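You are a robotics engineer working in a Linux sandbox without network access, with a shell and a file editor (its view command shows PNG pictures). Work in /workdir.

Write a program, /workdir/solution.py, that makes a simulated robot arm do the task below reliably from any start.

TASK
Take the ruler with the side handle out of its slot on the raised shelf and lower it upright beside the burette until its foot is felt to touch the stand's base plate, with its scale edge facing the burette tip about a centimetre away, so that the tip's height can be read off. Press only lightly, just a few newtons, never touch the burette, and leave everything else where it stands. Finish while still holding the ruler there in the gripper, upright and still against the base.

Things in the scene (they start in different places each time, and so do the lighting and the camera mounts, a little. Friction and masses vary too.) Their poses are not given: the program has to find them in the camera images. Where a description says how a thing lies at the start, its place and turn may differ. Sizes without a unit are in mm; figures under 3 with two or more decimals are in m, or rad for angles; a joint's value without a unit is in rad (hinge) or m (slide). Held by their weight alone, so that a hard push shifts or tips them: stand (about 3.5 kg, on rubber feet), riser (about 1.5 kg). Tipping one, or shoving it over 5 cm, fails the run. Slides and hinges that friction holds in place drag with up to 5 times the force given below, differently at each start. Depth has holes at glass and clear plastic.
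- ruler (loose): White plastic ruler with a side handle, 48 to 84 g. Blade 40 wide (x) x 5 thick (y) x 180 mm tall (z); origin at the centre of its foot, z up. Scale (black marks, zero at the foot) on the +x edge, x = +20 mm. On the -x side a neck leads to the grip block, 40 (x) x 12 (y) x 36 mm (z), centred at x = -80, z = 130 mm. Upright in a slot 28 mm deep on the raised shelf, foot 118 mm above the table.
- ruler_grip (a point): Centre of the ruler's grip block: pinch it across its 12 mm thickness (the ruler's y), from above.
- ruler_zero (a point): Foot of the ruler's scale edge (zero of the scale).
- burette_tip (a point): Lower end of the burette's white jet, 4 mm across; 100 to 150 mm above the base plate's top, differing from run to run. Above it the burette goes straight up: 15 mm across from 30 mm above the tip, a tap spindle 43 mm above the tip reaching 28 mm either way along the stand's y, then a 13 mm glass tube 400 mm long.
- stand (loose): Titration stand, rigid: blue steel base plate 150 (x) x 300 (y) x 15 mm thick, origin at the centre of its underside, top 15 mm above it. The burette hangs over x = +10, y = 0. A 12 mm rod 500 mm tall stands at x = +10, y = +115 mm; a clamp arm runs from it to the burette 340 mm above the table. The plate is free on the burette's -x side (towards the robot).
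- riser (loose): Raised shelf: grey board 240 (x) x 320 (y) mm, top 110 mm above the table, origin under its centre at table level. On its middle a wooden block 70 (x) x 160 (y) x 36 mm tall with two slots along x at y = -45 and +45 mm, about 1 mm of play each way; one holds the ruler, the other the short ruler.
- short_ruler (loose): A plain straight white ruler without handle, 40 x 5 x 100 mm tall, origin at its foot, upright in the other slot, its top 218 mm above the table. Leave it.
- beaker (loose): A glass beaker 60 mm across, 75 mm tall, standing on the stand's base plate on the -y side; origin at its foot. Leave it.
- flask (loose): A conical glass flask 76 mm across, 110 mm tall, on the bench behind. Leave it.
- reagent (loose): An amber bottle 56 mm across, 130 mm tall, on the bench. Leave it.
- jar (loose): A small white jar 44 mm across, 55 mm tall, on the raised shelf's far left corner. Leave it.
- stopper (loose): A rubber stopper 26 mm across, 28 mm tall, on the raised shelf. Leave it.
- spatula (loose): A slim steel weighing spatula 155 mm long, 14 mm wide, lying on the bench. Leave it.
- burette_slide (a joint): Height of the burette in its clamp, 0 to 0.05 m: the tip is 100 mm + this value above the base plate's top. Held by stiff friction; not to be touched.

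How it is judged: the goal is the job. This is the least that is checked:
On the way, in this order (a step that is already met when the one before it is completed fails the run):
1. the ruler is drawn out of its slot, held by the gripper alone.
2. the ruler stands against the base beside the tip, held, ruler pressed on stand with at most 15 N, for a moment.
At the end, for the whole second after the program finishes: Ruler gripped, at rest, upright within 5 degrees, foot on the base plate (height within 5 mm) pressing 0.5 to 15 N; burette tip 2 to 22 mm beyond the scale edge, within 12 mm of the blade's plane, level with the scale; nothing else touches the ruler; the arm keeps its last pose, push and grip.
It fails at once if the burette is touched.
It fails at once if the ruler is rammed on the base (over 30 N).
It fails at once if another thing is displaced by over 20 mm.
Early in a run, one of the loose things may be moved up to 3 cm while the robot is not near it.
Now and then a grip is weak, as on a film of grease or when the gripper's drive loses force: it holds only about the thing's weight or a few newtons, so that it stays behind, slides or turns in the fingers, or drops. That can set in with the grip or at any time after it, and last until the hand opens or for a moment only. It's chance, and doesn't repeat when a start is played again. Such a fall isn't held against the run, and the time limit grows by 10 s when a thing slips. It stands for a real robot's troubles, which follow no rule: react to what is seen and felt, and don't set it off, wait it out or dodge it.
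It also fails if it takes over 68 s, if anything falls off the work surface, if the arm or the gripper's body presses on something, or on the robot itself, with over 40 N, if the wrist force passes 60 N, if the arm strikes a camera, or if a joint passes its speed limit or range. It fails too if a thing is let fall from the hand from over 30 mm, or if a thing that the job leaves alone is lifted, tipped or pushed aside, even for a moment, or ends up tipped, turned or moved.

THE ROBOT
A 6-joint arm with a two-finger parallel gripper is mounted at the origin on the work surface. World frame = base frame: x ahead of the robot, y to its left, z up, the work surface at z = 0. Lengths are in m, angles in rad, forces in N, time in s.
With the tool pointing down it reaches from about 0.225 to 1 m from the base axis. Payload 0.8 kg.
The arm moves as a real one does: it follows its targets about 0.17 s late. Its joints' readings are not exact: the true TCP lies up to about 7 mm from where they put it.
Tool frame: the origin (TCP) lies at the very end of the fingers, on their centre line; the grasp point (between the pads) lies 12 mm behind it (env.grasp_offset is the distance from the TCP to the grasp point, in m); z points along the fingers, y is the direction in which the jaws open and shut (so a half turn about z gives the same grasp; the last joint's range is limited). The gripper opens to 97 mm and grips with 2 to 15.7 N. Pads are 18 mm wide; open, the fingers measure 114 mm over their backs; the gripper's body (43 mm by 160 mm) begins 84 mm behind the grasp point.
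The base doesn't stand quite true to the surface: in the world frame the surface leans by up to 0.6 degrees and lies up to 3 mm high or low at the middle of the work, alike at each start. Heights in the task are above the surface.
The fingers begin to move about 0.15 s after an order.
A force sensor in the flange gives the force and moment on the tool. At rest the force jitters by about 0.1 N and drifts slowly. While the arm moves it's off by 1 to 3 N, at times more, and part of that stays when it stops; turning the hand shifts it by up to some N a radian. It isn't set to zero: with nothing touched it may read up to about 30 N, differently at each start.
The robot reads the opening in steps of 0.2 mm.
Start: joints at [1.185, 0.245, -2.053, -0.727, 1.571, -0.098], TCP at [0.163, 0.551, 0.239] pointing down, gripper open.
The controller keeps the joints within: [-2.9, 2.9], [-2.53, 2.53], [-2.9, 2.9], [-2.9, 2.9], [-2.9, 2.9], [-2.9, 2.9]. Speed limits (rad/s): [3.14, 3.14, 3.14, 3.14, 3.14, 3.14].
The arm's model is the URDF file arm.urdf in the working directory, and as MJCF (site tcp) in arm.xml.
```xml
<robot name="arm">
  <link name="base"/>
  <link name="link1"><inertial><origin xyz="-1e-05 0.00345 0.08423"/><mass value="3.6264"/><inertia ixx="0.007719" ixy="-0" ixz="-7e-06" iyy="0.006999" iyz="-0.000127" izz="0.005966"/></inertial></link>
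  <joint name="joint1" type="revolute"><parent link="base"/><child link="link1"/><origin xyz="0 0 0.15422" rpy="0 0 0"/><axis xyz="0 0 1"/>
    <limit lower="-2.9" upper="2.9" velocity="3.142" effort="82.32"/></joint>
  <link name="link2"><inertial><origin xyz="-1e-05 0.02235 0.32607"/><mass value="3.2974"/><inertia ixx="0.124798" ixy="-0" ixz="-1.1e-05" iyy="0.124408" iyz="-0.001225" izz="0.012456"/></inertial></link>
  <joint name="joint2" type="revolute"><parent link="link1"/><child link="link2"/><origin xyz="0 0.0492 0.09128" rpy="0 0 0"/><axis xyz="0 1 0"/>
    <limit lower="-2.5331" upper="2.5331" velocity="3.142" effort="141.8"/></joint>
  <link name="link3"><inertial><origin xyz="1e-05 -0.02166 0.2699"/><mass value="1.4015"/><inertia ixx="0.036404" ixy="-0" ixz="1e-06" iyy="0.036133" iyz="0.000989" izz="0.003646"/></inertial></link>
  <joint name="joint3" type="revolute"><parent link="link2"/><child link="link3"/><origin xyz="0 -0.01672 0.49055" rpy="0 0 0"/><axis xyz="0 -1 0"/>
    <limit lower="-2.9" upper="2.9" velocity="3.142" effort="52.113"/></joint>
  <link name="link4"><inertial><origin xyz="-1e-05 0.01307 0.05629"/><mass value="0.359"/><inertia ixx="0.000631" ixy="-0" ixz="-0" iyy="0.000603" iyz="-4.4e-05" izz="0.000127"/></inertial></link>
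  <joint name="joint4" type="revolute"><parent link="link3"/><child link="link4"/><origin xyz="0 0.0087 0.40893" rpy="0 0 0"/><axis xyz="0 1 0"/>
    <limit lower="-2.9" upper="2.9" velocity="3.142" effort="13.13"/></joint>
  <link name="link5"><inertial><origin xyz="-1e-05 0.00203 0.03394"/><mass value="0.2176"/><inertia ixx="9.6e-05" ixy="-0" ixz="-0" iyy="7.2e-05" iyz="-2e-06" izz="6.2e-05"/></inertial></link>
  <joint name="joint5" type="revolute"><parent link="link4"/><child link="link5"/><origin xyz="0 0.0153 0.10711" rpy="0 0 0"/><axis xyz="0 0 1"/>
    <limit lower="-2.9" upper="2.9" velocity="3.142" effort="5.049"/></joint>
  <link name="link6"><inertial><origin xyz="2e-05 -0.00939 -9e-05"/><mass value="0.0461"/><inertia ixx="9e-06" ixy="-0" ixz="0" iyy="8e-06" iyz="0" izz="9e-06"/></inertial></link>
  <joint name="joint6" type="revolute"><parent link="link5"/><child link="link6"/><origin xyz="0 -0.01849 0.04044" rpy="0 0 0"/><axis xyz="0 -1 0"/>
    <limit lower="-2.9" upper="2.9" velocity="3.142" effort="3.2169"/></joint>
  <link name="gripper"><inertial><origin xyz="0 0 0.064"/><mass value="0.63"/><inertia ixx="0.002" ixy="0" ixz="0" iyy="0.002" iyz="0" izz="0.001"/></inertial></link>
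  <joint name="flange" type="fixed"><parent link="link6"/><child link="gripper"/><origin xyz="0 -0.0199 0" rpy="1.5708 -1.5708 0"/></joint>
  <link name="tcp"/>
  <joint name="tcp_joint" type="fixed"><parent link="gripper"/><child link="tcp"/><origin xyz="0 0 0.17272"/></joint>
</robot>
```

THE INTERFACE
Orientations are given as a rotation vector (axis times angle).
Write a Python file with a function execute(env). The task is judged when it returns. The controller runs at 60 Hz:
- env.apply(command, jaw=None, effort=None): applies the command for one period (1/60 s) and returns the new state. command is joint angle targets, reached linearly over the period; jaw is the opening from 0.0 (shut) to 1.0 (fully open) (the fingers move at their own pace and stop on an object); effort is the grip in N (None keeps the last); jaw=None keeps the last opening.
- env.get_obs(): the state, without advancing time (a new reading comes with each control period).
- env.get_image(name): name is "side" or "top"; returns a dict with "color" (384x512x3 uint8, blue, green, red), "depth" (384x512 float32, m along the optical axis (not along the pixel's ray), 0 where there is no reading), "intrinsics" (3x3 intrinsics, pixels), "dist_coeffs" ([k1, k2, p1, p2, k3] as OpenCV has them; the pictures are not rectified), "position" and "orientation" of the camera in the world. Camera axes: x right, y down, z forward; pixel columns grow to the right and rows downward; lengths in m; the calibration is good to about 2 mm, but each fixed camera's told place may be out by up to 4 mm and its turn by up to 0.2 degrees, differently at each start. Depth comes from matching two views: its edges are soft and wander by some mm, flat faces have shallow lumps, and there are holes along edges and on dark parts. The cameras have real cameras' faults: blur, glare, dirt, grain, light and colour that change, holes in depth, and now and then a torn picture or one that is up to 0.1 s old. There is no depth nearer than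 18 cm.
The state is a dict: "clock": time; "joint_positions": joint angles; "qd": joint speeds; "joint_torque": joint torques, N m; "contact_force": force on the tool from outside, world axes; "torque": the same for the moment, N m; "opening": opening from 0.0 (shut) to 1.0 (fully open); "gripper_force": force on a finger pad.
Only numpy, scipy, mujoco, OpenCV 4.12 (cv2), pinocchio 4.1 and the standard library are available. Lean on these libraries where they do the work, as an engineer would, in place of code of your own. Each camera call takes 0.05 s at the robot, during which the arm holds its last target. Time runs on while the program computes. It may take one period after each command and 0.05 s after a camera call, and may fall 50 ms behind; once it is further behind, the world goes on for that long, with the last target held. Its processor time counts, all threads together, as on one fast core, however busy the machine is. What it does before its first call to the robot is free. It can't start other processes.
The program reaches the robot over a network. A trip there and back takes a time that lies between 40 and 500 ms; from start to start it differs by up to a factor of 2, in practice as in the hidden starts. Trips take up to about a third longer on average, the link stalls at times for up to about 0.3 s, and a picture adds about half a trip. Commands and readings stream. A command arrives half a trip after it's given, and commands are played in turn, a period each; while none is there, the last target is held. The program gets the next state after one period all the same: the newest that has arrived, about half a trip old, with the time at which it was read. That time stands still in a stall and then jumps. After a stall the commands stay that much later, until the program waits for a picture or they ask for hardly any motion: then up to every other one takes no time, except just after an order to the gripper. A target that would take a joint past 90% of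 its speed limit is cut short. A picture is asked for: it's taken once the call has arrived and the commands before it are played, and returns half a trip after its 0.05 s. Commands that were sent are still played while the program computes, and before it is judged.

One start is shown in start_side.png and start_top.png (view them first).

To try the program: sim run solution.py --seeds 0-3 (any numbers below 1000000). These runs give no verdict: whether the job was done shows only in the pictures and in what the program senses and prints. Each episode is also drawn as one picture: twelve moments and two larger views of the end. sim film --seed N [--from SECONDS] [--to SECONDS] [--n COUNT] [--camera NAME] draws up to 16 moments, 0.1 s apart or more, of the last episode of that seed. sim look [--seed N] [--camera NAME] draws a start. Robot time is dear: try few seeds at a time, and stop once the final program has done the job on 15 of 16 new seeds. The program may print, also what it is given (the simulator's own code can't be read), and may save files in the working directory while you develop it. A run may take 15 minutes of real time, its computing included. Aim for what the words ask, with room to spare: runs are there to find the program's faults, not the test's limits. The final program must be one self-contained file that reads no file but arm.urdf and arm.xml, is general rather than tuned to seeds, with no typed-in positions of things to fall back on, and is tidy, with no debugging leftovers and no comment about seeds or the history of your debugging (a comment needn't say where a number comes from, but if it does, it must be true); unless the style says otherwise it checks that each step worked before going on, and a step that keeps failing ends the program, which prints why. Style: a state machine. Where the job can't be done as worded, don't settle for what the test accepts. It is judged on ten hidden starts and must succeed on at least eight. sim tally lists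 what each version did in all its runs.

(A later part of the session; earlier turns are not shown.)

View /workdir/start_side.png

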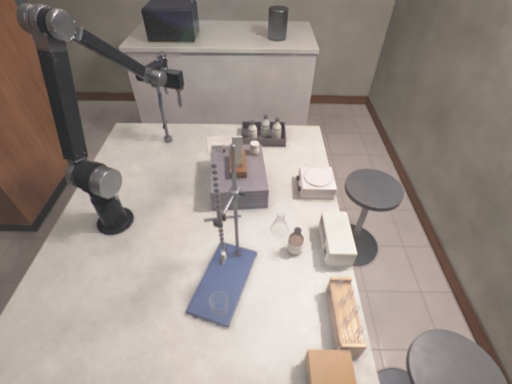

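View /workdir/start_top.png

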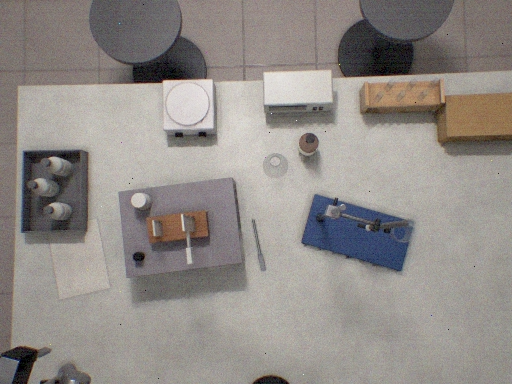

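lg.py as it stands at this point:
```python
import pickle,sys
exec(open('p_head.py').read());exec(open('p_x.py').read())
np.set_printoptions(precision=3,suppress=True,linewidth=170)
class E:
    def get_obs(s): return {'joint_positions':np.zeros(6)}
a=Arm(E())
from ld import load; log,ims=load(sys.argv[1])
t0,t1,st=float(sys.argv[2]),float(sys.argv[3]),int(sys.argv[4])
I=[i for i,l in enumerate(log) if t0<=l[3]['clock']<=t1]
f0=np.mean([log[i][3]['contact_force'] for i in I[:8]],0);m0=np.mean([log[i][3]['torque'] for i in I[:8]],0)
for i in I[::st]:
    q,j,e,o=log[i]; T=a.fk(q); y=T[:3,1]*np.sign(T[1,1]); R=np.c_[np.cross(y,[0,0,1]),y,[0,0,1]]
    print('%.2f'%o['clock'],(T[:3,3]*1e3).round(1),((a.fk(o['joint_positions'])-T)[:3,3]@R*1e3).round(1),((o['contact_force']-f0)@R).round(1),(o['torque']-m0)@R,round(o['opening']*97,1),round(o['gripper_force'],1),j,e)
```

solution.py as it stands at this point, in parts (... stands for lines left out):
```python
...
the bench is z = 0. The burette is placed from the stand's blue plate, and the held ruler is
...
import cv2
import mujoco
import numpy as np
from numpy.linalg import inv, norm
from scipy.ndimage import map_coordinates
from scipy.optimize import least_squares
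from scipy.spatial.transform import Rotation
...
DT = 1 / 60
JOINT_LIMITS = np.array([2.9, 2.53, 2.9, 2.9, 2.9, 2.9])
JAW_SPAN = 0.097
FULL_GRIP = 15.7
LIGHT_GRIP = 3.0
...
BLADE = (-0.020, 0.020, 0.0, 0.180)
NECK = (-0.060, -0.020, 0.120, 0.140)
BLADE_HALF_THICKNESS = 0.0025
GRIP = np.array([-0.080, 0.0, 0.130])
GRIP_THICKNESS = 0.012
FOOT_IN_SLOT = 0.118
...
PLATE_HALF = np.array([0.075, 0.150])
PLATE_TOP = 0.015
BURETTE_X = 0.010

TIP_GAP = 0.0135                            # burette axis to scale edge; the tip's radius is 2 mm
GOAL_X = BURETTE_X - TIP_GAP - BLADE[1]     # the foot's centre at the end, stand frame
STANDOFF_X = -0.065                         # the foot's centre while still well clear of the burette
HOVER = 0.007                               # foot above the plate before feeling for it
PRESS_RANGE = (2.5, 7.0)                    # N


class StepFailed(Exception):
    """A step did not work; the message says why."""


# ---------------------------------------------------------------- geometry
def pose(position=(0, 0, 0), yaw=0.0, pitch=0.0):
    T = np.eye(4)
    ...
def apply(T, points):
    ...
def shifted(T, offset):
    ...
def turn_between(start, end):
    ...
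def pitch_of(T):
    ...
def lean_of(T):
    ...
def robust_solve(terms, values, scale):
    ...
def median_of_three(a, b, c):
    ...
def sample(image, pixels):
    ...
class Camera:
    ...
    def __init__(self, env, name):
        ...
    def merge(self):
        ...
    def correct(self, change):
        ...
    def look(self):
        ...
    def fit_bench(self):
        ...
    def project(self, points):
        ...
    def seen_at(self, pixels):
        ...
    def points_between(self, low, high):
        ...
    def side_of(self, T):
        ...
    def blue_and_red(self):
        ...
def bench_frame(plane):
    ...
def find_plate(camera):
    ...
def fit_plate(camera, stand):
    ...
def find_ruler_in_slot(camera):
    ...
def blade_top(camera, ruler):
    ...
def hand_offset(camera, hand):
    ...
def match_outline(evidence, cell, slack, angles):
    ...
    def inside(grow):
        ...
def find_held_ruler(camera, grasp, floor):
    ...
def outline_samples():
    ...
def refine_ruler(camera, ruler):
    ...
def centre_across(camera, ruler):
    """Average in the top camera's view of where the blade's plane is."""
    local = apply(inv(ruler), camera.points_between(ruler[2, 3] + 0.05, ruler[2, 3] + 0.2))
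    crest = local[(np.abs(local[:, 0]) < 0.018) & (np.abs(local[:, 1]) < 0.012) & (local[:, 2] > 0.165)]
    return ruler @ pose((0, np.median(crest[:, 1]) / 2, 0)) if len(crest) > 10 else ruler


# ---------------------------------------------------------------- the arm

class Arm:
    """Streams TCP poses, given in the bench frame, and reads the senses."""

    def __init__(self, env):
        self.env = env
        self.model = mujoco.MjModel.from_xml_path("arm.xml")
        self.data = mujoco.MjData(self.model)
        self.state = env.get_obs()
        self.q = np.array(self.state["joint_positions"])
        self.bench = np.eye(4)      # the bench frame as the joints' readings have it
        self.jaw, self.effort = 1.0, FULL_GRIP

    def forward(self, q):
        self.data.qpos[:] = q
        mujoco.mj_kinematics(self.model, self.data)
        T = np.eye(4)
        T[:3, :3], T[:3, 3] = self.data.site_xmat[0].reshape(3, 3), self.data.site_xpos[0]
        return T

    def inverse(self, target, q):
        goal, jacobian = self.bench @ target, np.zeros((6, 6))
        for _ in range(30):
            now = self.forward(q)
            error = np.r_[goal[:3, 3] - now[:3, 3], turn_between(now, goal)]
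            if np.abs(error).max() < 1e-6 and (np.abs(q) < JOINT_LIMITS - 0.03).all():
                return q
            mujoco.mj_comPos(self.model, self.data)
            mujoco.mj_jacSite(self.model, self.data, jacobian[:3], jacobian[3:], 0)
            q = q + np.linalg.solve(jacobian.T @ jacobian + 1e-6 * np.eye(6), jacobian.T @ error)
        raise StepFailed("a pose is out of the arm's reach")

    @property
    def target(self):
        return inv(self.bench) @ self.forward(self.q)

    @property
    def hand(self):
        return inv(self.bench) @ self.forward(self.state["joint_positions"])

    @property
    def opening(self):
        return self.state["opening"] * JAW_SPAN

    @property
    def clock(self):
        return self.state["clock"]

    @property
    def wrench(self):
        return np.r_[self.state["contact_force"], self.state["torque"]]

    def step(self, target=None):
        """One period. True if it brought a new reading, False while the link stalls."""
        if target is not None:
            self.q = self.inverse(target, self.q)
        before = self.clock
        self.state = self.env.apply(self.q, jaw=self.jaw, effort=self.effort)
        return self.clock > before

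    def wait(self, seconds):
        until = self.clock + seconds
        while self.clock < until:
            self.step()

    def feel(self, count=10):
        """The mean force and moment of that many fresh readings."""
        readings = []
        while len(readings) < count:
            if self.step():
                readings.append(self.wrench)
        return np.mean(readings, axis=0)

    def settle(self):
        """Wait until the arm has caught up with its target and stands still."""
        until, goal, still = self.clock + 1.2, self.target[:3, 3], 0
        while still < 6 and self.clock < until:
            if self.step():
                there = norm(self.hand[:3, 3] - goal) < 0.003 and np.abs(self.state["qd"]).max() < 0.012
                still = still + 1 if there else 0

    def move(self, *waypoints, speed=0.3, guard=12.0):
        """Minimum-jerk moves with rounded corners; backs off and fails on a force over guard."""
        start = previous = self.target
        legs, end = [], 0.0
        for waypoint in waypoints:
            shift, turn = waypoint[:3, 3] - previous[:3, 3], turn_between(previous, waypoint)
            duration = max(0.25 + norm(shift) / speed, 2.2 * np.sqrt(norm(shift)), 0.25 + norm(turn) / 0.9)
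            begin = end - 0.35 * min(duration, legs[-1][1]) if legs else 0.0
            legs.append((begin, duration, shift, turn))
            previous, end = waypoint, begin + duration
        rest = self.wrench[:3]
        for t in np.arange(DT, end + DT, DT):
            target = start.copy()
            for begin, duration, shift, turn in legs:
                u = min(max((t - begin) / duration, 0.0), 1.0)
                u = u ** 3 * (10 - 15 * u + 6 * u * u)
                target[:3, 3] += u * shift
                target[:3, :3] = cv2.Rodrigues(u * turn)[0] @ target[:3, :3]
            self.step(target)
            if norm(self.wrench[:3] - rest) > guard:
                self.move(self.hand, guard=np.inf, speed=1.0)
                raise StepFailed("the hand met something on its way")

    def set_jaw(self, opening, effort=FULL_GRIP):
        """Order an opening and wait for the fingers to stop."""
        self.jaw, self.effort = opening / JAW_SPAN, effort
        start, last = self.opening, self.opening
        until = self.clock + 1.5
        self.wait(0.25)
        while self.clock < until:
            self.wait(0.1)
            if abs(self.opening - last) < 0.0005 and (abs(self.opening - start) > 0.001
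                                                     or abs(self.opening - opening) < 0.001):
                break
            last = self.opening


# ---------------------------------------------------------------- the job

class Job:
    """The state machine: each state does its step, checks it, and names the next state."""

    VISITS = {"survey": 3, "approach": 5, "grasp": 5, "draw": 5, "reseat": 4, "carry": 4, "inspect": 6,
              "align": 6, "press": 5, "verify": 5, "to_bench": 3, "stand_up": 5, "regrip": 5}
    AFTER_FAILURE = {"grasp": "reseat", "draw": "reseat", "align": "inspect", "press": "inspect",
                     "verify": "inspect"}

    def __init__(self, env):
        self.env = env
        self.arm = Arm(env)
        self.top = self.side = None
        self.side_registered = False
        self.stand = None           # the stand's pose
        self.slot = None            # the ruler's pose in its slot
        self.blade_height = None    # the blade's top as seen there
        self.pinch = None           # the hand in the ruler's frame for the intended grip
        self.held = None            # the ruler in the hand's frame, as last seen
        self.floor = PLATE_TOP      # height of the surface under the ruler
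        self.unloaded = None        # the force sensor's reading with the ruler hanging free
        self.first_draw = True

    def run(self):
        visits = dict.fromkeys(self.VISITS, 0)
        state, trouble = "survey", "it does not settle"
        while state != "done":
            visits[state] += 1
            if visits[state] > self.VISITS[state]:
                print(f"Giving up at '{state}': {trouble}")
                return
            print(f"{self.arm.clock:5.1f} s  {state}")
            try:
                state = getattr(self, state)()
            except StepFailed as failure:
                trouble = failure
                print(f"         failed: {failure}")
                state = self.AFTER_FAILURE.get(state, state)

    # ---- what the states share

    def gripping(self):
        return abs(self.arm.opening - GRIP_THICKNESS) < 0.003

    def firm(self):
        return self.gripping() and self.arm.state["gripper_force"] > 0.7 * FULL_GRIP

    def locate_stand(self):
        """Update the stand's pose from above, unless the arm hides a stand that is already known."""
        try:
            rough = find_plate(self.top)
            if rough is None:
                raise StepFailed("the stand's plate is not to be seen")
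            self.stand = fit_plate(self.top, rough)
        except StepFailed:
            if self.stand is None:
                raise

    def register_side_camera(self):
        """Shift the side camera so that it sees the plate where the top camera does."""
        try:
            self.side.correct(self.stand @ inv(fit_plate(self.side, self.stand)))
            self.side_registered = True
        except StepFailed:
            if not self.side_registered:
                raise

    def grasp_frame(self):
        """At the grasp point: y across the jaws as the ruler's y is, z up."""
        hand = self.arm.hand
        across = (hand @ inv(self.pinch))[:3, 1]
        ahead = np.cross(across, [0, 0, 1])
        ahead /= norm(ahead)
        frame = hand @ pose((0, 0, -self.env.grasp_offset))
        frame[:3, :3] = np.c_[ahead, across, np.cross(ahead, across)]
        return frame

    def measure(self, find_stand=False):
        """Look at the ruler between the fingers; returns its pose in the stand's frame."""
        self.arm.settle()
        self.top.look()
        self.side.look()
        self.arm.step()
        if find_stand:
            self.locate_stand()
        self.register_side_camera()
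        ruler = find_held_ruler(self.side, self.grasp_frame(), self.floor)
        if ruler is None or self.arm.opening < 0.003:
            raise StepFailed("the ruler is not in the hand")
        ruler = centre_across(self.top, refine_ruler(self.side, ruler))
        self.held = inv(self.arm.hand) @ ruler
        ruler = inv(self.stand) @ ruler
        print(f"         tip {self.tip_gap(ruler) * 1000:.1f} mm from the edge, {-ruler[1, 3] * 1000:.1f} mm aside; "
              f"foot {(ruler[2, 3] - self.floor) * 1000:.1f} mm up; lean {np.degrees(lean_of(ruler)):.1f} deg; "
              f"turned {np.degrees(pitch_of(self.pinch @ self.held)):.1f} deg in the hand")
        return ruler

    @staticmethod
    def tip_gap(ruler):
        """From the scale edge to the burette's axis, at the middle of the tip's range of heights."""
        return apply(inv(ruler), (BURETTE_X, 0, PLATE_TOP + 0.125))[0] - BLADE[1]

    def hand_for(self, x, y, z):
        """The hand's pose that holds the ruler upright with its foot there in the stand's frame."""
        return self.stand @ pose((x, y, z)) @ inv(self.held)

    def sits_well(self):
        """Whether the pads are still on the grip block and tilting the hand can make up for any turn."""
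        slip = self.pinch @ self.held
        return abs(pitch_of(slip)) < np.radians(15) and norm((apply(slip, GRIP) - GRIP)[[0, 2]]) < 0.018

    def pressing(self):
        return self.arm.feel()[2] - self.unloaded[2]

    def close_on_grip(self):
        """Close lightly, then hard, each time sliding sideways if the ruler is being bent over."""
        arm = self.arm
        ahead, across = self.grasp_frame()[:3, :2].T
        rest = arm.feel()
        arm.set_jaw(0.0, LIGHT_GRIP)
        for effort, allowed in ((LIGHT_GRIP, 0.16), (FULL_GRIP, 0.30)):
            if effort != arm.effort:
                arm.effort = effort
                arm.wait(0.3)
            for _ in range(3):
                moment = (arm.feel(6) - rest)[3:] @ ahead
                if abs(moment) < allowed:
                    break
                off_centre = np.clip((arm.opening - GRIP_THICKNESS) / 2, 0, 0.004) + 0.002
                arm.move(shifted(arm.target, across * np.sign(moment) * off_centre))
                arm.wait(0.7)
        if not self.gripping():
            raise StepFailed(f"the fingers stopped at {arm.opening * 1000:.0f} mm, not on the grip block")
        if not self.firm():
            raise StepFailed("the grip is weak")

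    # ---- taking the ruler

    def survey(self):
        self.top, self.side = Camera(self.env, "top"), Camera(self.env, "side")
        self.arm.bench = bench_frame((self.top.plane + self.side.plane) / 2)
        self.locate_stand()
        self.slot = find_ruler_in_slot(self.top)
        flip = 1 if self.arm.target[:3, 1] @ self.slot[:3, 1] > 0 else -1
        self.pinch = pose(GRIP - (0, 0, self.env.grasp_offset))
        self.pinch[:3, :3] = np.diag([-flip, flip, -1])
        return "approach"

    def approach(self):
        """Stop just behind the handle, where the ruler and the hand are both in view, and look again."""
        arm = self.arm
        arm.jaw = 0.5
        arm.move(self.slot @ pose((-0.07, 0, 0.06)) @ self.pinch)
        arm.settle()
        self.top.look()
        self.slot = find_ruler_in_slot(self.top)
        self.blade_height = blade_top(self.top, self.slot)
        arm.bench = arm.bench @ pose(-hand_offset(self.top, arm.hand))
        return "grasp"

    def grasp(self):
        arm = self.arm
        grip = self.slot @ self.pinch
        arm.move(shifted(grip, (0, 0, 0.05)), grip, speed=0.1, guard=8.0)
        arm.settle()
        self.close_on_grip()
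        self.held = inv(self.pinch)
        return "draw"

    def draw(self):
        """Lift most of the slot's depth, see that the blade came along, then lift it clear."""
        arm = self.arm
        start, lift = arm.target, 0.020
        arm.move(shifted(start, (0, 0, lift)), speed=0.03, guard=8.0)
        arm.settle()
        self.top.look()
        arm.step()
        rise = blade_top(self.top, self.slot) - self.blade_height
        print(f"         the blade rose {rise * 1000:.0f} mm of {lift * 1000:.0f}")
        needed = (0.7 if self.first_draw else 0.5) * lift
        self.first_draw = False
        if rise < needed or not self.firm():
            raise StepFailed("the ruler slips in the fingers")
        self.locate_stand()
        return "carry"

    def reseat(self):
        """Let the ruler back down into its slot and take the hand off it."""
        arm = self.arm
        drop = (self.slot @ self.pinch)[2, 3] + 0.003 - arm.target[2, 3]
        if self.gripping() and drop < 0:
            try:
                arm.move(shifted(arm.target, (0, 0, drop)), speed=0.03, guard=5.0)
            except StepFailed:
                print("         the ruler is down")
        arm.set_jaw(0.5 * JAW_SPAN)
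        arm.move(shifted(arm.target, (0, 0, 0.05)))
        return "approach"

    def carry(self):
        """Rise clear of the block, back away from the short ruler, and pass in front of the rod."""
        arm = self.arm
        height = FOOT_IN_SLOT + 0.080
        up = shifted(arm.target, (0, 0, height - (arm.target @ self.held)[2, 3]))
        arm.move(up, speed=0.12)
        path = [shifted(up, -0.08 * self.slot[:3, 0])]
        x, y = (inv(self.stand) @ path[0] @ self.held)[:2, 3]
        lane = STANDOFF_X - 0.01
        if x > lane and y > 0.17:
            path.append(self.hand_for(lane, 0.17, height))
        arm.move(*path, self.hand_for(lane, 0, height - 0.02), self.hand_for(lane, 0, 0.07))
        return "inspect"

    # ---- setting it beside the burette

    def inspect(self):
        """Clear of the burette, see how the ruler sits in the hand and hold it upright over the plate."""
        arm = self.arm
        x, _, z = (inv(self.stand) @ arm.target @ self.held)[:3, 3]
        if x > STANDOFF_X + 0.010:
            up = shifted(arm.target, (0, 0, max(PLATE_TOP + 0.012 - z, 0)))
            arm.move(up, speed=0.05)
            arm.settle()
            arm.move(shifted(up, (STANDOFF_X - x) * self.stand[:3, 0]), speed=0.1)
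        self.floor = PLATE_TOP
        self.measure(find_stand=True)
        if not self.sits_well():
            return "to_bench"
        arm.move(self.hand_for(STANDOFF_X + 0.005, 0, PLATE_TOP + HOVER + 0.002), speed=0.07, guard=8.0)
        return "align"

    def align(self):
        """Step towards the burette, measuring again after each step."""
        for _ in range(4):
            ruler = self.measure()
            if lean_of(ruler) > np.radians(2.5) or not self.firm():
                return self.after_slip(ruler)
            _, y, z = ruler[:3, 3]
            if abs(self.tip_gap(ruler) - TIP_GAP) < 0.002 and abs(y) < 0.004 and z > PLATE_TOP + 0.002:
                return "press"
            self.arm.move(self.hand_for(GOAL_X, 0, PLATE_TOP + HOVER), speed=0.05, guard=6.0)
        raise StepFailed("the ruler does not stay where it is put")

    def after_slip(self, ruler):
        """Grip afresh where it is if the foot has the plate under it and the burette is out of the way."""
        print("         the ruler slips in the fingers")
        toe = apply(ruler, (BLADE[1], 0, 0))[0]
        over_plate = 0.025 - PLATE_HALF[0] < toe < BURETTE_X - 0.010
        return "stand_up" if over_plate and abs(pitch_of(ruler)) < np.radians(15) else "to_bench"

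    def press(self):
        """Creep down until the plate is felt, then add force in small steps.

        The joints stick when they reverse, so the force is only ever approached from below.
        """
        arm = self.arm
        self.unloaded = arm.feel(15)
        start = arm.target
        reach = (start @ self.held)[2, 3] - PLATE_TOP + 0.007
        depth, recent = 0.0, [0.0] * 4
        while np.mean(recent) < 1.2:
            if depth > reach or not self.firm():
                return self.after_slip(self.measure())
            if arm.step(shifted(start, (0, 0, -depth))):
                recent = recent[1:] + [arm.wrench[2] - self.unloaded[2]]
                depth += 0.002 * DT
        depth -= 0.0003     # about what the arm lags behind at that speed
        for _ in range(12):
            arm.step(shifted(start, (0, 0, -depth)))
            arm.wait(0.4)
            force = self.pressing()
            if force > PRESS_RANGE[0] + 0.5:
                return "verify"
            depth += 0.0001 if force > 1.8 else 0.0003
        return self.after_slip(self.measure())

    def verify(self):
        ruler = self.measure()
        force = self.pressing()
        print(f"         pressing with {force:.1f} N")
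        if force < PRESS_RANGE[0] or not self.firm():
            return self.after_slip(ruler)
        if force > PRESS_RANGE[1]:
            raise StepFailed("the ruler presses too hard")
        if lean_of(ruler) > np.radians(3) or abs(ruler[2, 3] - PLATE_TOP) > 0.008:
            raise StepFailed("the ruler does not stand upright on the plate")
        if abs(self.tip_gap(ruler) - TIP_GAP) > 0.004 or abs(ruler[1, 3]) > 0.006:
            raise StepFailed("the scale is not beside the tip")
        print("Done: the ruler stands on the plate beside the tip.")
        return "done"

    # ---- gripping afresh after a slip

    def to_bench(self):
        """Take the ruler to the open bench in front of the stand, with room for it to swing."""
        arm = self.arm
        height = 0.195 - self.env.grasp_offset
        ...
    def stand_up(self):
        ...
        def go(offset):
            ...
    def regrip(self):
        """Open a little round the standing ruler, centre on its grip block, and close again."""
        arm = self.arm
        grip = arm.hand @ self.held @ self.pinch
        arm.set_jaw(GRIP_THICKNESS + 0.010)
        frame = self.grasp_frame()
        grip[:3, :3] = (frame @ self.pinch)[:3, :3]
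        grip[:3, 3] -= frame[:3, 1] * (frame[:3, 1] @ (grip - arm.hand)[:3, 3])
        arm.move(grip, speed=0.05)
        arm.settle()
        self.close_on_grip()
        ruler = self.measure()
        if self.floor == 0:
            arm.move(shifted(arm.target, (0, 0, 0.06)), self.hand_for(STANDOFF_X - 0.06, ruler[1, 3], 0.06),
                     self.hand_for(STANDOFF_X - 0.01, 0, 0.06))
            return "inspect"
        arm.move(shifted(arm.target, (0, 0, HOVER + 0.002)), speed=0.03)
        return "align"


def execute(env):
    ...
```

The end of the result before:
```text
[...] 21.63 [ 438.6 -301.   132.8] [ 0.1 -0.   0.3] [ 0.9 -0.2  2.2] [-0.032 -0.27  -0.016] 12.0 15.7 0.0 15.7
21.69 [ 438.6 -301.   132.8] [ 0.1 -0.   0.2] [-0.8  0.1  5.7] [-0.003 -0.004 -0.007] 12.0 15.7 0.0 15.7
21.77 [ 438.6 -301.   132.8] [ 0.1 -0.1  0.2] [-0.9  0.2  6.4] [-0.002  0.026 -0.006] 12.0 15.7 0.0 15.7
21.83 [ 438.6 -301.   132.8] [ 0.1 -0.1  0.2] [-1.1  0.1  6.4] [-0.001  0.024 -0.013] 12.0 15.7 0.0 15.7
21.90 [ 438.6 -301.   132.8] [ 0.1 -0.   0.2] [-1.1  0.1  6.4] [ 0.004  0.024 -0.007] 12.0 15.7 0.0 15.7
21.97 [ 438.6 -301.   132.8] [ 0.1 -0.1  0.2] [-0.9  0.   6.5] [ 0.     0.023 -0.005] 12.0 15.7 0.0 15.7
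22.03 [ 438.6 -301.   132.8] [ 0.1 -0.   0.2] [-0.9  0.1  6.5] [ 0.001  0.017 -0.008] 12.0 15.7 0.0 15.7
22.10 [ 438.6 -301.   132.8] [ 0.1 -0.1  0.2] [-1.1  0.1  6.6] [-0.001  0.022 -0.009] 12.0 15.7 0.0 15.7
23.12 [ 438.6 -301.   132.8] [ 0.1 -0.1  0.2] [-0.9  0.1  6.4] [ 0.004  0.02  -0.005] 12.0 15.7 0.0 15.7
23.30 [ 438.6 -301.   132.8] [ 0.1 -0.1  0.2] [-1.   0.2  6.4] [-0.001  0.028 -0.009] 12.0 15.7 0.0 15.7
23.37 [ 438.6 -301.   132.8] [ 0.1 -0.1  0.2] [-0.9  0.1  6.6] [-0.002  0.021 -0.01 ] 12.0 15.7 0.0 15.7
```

```bash
cd /workdir; cat > ed.py <<'E'
s=open('solution.py').read()
a=s.index("    def press(self):"); b=s.index("    def verify(self):")
s=s[:a]+'''    def press(self):
        """Creep down until the plate is felt, and stop there."""
        arm = self.arm
        self.unloaded = arm.feel(15)[2]
        reach = (arm.target @ self.held)[2, 3] - PLATE_TOP + 0.007
        forces = self.creep(PRESS, reach)
        if forces is None:
            return self.after_slip(self.measure())
        if len(forces) > 60:
            self.unloaded = np.median(forces[-60:-35])      # the sensor drifts on the way down
        for _ in range(3):
            force = self.pressing()
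            if force > PRESS_RANGE[0] + 0.4:
                return "verify"
            if self.creep(PRESS, 0.003) is None:
                break
        return self.after_slip(self.measure())

    def creep(self, force, reach):
        """Go down slowly until pressing with that force; returns the readings, or None if it never comes."""
        arm = self.arm
        start, depth, forces = arm.target, 0.0, []
        while len(forces) < 3 or np.mean(forces[-3:]) - self.unloaded < force:
            if depth > reach or not self.firm():
                return None
            if arm.step(shifted(start, (0, 0, -depth))):
                forces.append(arm.wrench[2])
                depth += CREEP_SPEED * DT
        arm.stay()
        return forces

'''+s[b:]
s=s.replace("self.arm.feel()[2] - self.unloaded[2]","self.arm.feel()[2] - self.unloaded")
s=s.replace("# the force sensor's reading with","# the vertical force read with")
s=s.replace("PRESS_RANGE = (2.5, 7.0)                    # N\n","CREEP_SPEED = 0.002\nPRESS = 2.7                                 # N; the arm's lag adds about one more\nPRESS_RANGE = (2.0, 7.5)                    # N\n")
s=s.replace('''    def move(self, *waypoints''','''    def stay(self):
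        """Take the joints' own angles as the target.

        Any error left standing would wind the servos up until a sticking joint jumps.
        """
        for _ in range(2):
            self.q = np.array(self.state["joint_positions"])
            self.wait(0.3)

    def move(self, *waypoints''')
s=s.replace('''            raise StepFailed("the ruler presses too hard")
''','''            print("         too hard: lifting off again")
            return self.lift_off()
''')
s=s.replace('''        arm.move(shifted(arm.target, (0, 0, HOVER + 0.002)), speed=0.03)
        return "align"
''','''        return self.lift_off()
''')
s=s.replace('''    # ---- gripping afresh''','''    def lift_off(self):
        self.arm.move(shifted(self.arm.target, (0, 0, HOVER + 0.002)), speed=0.03)
        return "align"

    # ---- gripping afresh''')
open('solution.py','w').write(s)
E
python3 ed.py; cat solution.py rec.py > x.py && sim run x.py --seeds 1-1;  python3 lg.py 439658 18.3 25.5 4 | tail -32
```

```text
seed 1: ran (25.09 s, 0.51 s of it while the program computed)
  peaks (forces smoothed over 0.04 s; joint_speed as a share of its limit): {'wrist_N': 3.56, 'joint_speed': 0.46}
  printed:
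      0.0 s  survey
      0.0 s  approach
      3.2 s  grasp
      6.9 s  draw
             the blade rose 23 mm of 20
      8.6 s  carry
     11.9 s  inspect
             tip 67.2 mm from the edge, -4.4 mm aside; foot 57.3 mm up; lean 0.4 deg; turned -0.4 deg in the hand
     14.7 s  align
             tip 50.0 mm from the edge, -1.4 mm aside; foot 10.0 mm up; lean 0.1 deg; turned -0.5 deg in the hand
             tip 13.7 mm from the edge, -0.2 mm aside; foot 6.3 mm up; lean 0.3 deg; turned -0.3 deg in the hand
     18.5 s  press
     22.3 s  verify
             tip 13.5 mm from the edge, 0.6 mm aside; foot 3.3 mm up; lean 0.1 deg; turned -0.5 deg in the hand
             pressing with 4.2 N
    Done: the ruler stands on the plate beside the tip.
    tag 439658
seed 1 drawn, picture: /workdir/pics/film_18_1.png
1 run
20.56 [ 391.  -247.3  130.5] [ 0.8 -1.   1.2] [-0.1 -0.3 -0.1] [-0.     0.004 -0.   ] 12.0 15.7 0.0 15.7
20.62 [ 391.  -247.3  130.4] [ 0.8 -1.   1.2] [-0.  -0.3 -0.1] [ 0.003 -0.004 -0.005] 12.0 15.7 0.0 15.7
20.68 [ 391.  -247.3  130.3] [ 0.9 -1.1  1.3] [ 0.1 -0.3  0.3] [-0.001  0.    -0.   ] 12.0 15.7 0.0 15.7
20.76 [ 391.  -247.3  130.1] [ 0.9 -1.1  1.3] [-0.  -0.3  0.4] [-0.004 -0.002 -0.007] 12.0 15.7 0.0 15.7
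20.82 [ 391.  -247.3  130. ] [ 0.6 -0.8  1. ] [ 0.1 -0.3  0.4] [-0.     0.002 -0.009] 12.0 15.7 0.0 15.7
20.88 [ 391.  -247.3  129.9] [ 0.3 -0.4  0.8] [-0.  -0.5 -0. ] [ 0.006  0.009 -0.006] 12.0 15.7 0.0 15.7
20.96 [ 391.  -247.3  129.7] [ 0.2 -0.2  0.6] [ 0.2 -0.2 -0. ] [-0.    -0.001 -0.007] 12.0 15.7 0.0 15.7
21.02 [ 391.  -247.3  129.6] [ 0.1 -0.2  0.6] [ 0.3 -0.4  0.2] [ 0.005 -0.005 -0.004] 12.0 15.7 0.0 15.7
21.09 [ 391.  -247.3  129.5] [ 0.1 -0.1  0.6] [ 0.3 -0.4  0.2] [ 0.002 -0.008 -0.006] 12.0 15.7 0.0 15.7
21.16 [ 391.  -247.3  129.3] [ 0.1 -0.1  0.5] [ 0.4 -0.5  0.1] [-0.003 -0.002 -0.005] 12.0 15.7 0.0 15.7
21.23 [ 391.  -247.3  129.2] [ 0.  -0.1  0.5] [ 0.3 -0.5 -0. ] [-0.005 -0.012 -0.002] 12.0 15.7 0.0 15.7
21.29 [ 391.  -247.3  129.1] [ 0.  -0.1  0.5] [ 0.4 -0.3  0.7] [ 0.012 -0.001  0.002] 12.0 15.7 0.0 15.7
21.36 [ 391.  -247.3  128.9] [ 0.1 -0.1  0.6] [ 0.2 -0.2  0.9] [ 0.023 -0.009 -0.004] 12.0 15.7 0.0 15.7
21.43 [ 391.  -247.3  128.8] [ 0.2 -0.2  0.7] [ 0.2 -0.2  1.7] [ 0.043 -0.014  0.006] 12.0 15.7 0.0 15.7
21.49 [ 391.  -247.3  128.7] [ 0.2 -0.3  0.8] [-0.2 -0.   2.1] [ 0.058 -0.005  0.009] 12.0 15.7 0.0 15.7
21.56 [ 391.  -247.3  128.5] [ 0.3 -0.3  0.9] [-0.1 -0.   2.9] [ 0.07  -0.006  0.01 ] 12.0 15.7 0.0 15.7
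21.62 [ 391.4 -247.6  129.4] [ 0. -0. -0.] [-0.4 -0.1  3.4] [ 0.088 -0.009  0.018] 12.0 15.7 0.0 15.7
21.69 [ 391.4 -247.6  129.4] [ 0.1 -0.1 -0.1] [-0.5  0.3  4.4] [ 0.098 -0.001  0.016] 12.0 15.7 0.0 15.7
21.76 [ 391.4 -247.6  129.4] [ 0.1 -0.1 -0.1] [-0.6  0.2  4.5] [ 0.1   -0.002  0.017] 12.0 15.7 0.0 15.7
21.82 [ 391.4 -247.6  129.4] [ 0.1 -0.1 -0.1] [-0.5  0.2  4.4] [ 0.104 -0.006  0.022] 12.0 15.7 0.0 15.7
21.88 [ 391.5 -247.7  129.3] [ 0.  0. -0.] [-0.4  0.2  4.3] [ 0.106 -0.006  0.019] 12.0 15.7 0.0 15.7
21.96 [ 391.5 -247.7  129.3] [-0.  0.  0.] [-0.5  0.1  4.3] [ 0.101 -0.003  0.015] 12.0 15.7 0.0 15.7
22.02 [ 391.5 -247.7  129.3] [ 0. -0.  0.] [-0.5  0.2  4.2] [ 0.106 -0.002  0.02 ] 12.0 15.7 0.0 15.7
22.08 [ 391.5 -247.7  129.3] [0. 0. 0.] [-0.5  0.2  4.3] [ 0.108 -0.004  0.015] 12.0 15.7 0.0 15.7
22.16 [ 391.5 -247.7  129.3] [ 0. -0.  0.] [-0.5  0.1  4.3] [ 0.108 -0.007  0.016] 12.0 15.7 0.0 15.7
22.23 [ 391.5 -247.7  129.3] [0. 0. 0.] [-0.4 -0.   4.5] [ 0.105 -0.006  0.022] 12.0 15.7 0.0 15.7
22.29 [ 391.5 -247.7  129.3] [0. 0. 0.] [-0.5  0.1  4.4] [ 0.101 -0.003  0.019] 12.0 15.7 0.0 15.7
22.36 [ 391.5 -247.7  129.3] [-0. -0.  0.] [-0.4  0.1  4.5] [ 0.098 -0.003  0.017] 12.0 15.7 0.0 15.7
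22.43 [ 391.5 -247.7  129.3] [-0.  0.  0.] [-0.5  0.1  4.1] [ 0.102 -0.007  0.019] 12.0 15.7 0.0 15.7
23.57 [ 391.5 -247.7  129.3] [0. 0. 0.] [-0.4  0.   4.4] [ 0.1   -0.002  0.019] 12.0 15.7 0.0 15.7
23.64 [ 391.5 -247.7  129.3] [-0.  0. -0.] [-0.6  0.1  4.5] [ 0.103 -0.01   0.024] 12.0 15.7 0.0 15.7
23.72 [ 391.5 -247.7  129.3] [-0. -0.  0.] [-0.6  0.1  4.3] [0.098 0.001 0.019] 12.0 15.7 0.0 15.7
```

```bash
cd /workdir; cat > f1.py <<'E'
_st={'on':False,'done':False}
def _fault(s,j,e):
    t=s.log[-1][3]['clock'] if s.log else 0
    if not _st['done'] and t>T_FAULT: _st['on']=True
    if _st['on'] and j>0.1: _st['on']=False; _st['done']=True
    return j,(2.0 if _st['on'] else e)
def _mask(s,o): return dict(o,gripper_force=15.7) if _st['on'] else o
E
(cat solution.py rec.py f1.py; echo T_FAULT=10.) > x.py && sim run x.py --seeds 0-0
```

```text
seed 0: ran (51.33 s, 0.52 s of it while the program computed)
  peaks (forces smoothed over 0.04 s; joint_speed as a share of its limit): {'wrist_N': 3.57, 'joint_speed': 0.4}
  printed:
      0.0 s  survey
      0.0 s  approach
      2.7 s  grasp
      6.2 s  draw
             the blade rose 18 mm of 20
      7.8 s  carry
     11.7 s  inspect
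             tip 23.0 mm from the edge, -2.1 mm aside; foot 54.2 mm up; lean 64.7 deg; turned 64.7 deg in the hand
     13.0 s  to_bench
             tip 26.4 mm from the edge, 148.9 mm aside; foot 63.8 mm up; lean 64.6 deg; turned 64.5 deg in the hand
     16.0 s  stand_up
             tip -45.9 mm from the edge, 227.2 mm aside; foot 19.4 mm up; lean 78.8 deg; turned 78.8 deg in the hand
             failed: the ruler is not upright yet
     23.2 s  stand_up
             tip -15.3 mm from the edge, 308.2 mm aside; foot 21.8 mm up; lean 79.9 deg; turned 79.9 deg in the hand
             failed: the ruler is not upright yet
     30.1 s  stand_up
             failed: the ruler is not in the hand
     37.0 s  stand_up
             failed: the ruler is not in the hand
     43.5 s  stand_up
             failed: the ruler is not in the hand
    Giving up at 'stand_up': the ruler is not in the hand
    tag 454600
seed 0 drawn, picture: /workdir/pics/film_19_0.png
1 run
```

```bash
cd /workdir; python3 lg.py 454600 16 23.3 10; sim film --seed 0 --from 15.5 --to 23 --n 12 --camera side
```

View /workdir/pics/film_19_0.png

```text
16.01 [ 358.7 -396.4  182.4] [-0. -0. -0.] [-0.   0.   0.1] [-0.     0.003  0.002] 12.0 2.0 0.0 2.0
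16.27 [ 358.7 -396.4  179.3] [ 0. -0.  3.] [-0.1 -0.1  0.1] [0.006 0.    0.001] 12.0 2.0 0.0 2.0
16.40 [ 358.6 -396.3  166.5] [ 0.   0.  14.8] [-0.6 -0.1  0. ] [ 0.021  0.023 -0.006] 12.0 2.0 0.0 2.0
16.60 [ 358.5 -396.3  150.8] [ 2.3 -3.  25. ] [ 0.2 -0.3  0.6] [-0.003 -0.017  0.   ] 12.0 2.0 0.0 2.0
16.77 [ 358.5 -396.3  143. ] [ 1.2 -1.5 19.3] [ 0.  -0.3  0.4] [-0.011 -0.01  -0.003] 12.0 2.0 0.0 2.0
16.94 [ 358.5 -396.3  142.6] [ 0.2 -0.1  5.8] [ 0.2 -0.7 -0.3] [-0.02  -0.008 -0.005] 12.0 2.0 0.0 2.0
17.11 [ 358.5 -396.3  142.6] [0.1 0.1 0.7] [ 0.2 -0.1  0.8] [-0.003 -0.01  -0.004] 12.0 2.0 0.0 2.0
17.27 [ 358.5 -396.3  142.6] [ 0.2 -0.1  0.4] [ 0.2 -0.1  0.4] [-0.006 -0.004 -0.003] 12.0 2.0 0.0 2.0
17.44 [ 358.5 -396.3  142.6] [ 0.1 -0.1  0.3] [ 0.1 -0.4  0.3] [-0.009 -0.008 -0.001] 12.0 2.0 0.0 2.0
17.61 [ 358.5 -396.2  141.7] [ 0.1 -0.   1.1] [-0.  -0.2  0.3] [-0.017 -0.005 -0.002] 12.0 2.0 0.0 2.0
17.77 [ 358.5 -396.2  140.3] [ 0.1 -0.   1.8] [ 0.1 -0.2  0.2] [-0.002 -0.002 -0.004] 12.0 2.0 0.0 2.0
17.94 [ 358.5 -396.2  139. ] [0.1 0.1 1.8] [ 0.1 -0.2  0.3] [-0.004 -0.003 -0.005] 12.0 2.0 0.0 2.0
18.11 [ 358.5 -396.2  137.6] [-0.2 -0.2  1.8] [ 0.4 -0.1  0.8] [ 0.009 -0.005 -0.006] 12.0 2.0 0.0 2.0
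18.27 [ 358.5 -396.2  136.3] [-0.1 -0.4  2. ] [ 0.3 -0.3  0.9] [-0.004 -0.014 -0.003] 12.0 2.0 0.0 2.0
18.44 [ 358.4 -396.2  134.9] [-0.2 -0.3  1.9] [ 0.4 -0.4  1. ] [-0.012 -0.01  -0.   ] 12.0 2.0 0.0 2.0
18.61 [ 357.9 -396.2  134.8] [ 0.3 -0.2  0.5] [ 0.3 -0.5  1. ] [-0.015 -0.016 -0.004] 12.0 2.0 0.0 2.0
18.77 [ 355.3 -396.2  136. ] [ 2.8  0.  -1.3] [ 0.3 -0.4  0.9] [-0.026 -0.002  0.003] 12.0 2.0 0.0 2.0
18.94 [ 350.7 -396.2  138. ] [ 5.4  0.4 -4.3] [ 1.  -0.6  0.9] [-0.027 -0.03  -0.01 ] 12.0 2.0 0.0 2.0
19.11 [ 344.2 -396.2  140.7] [ 7.7  0.4 -6.6] [ 0.6 -0.4 -0.1] [-0.006 -0.033 -0.009] 12.0 2.0 0.0 2.0
19.27 [ 336.1 -396.3  143.6] [10.1  0.1 -5.1] [ 0.3 -0.2 -0.5] [-0.013 -0.036 -0.012] 12.0 2.0 0.0 2.0
19.44 [ 326.4 -396.3  146.5] [12.2 -0.  -4.1] [ 0.5 -0.1 -0.5] [-0.016 -0.029 -0.008] 12.0 2.0 0.0 2.0
19.61 [ 315.4 -396.3  149.1] [14.  -0.1 -3.5] [ 1.   0.3 -0.5] [ 0.003 -0.04  -0.01 ] 12.0 2.0 0.0 2.0
19.77 [ 303.4 -396.3  151. ] [15.5 -0.  -2.7] [ 0.6 -0.2 -0.1] [-0.009 -0.027 -0.01 ] 12.0 2.0 0.0 2.0
19.94 [ 290.5 -396.3  152.1] [16.7  0.1 -1.8] [ 0.4 -0.4 -0.1] [-0.012 -0.021 -0.006] 12.0 2.0 0.0 2.0
20.11 [ 277.1 -396.3  152.2] [17.1  0.5 -0.9] [ 1.  -0.7 -0.2] [ 0.002 -0.019 -0.016] 12.0 2.0 0.0 2.0
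20.27 [ 263.6 -396.3  151.2] [17.6  0.2  0.8] [ 0.8 -0.8 -0.3] [-0.024 -0.025 -0.008] 12.0 2.0 0.0 2.0
20.44 [ 250.3 -396.3  149.2] [17.6  0.   2.3] [0.9 0.1 0.1] [-0.017 -0.031 -0.013] 12.0 2.0 0.0 2.0
20.61 [ 237.4 -396.3  146.1] [17.1 -0.   3.6] [ 1.  -0.1 -0.2] [-0.004 -0.019 -0.013] 12.0 2.0 0.0 2.0
20.77 [ 225.4 -396.3  142.2] [16.2 -0.1  4.8] [ 0.2 -0.4  0.1] [-0.001 -0.02  -0.013] 12.0 2.0 0.0 2.0
20.93 [ 214.4 -396.2  137.8] [15.5 -0.1  6.2] [ 0.3 -0.4 -0.6] [-0.007 -0.008 -0.004] 12.0 2.0 0.0 2.0
21.11 [ 204.6 -396.2  133.1] [13.5 -0.6  8.4] [ 1.  -0.2  0.3] [-0.002 -0.01  -0.008] 12.0 2.0 0.0 2.0
21.27 [ 196.3 -396.2  128.4] [11.7 -0.7  8.6] [0.7 0.2 0.3] [ 0.005 -0.009 -0.001] 12.0 2.0 0.0 2.0
21.44 [ 189.6 -396.2  124.1] [ 9.6 -0.4  6.8] [0.4 0.1 0.8] [ 0.008 -0.007 -0.004] 12.0 2.0 0.0 2.0
21.61 [ 184.5 -396.2  120.6] [ 7.3 -0.2  5.2] [ 0.6 -0.   0.4] [-0.012 -0.013 -0.009] 12.0 2.0 0.0 2.0
21.77 [ 181.3 -396.2  118.1] [ 5.  -0.   3.7] [0.9 0.2 0.6] [ 0.003 -0.011 -0.008] 12.0 2.0 0.0 2.0
21.94 [ 179.9 -396.2  116.9] [2.6 0.  2. ] [0.7 0.1 1. ] [-0.004 -0.003 -0.01 ] 12.0 2.0 0.0 2.0
22.11 [ 179.8 -396.2  116.8] [0.6 0.  0.5] [ 0.6 -0.2  0.7] [-0.005 -0.003 -0.008] 12.0 2.0 0.0 2.0
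22.15 [ 179.8 -396.2  116.8] [0.4 0.  0.3] [ 0.4 -0.   0.5] [-0.003 -0.009 -0.011] 12.0 2.0 0.0 2.0
22.44 [ 179.8 -396.2  116.8] [ 0.1 -0.   0.1] [ 0.7 -0.   0.6] [ 0.005 -0.01  -0.016] 12.0 2.0 0.0 2.0
picture: /workdir/pics/part_0_0.png
```

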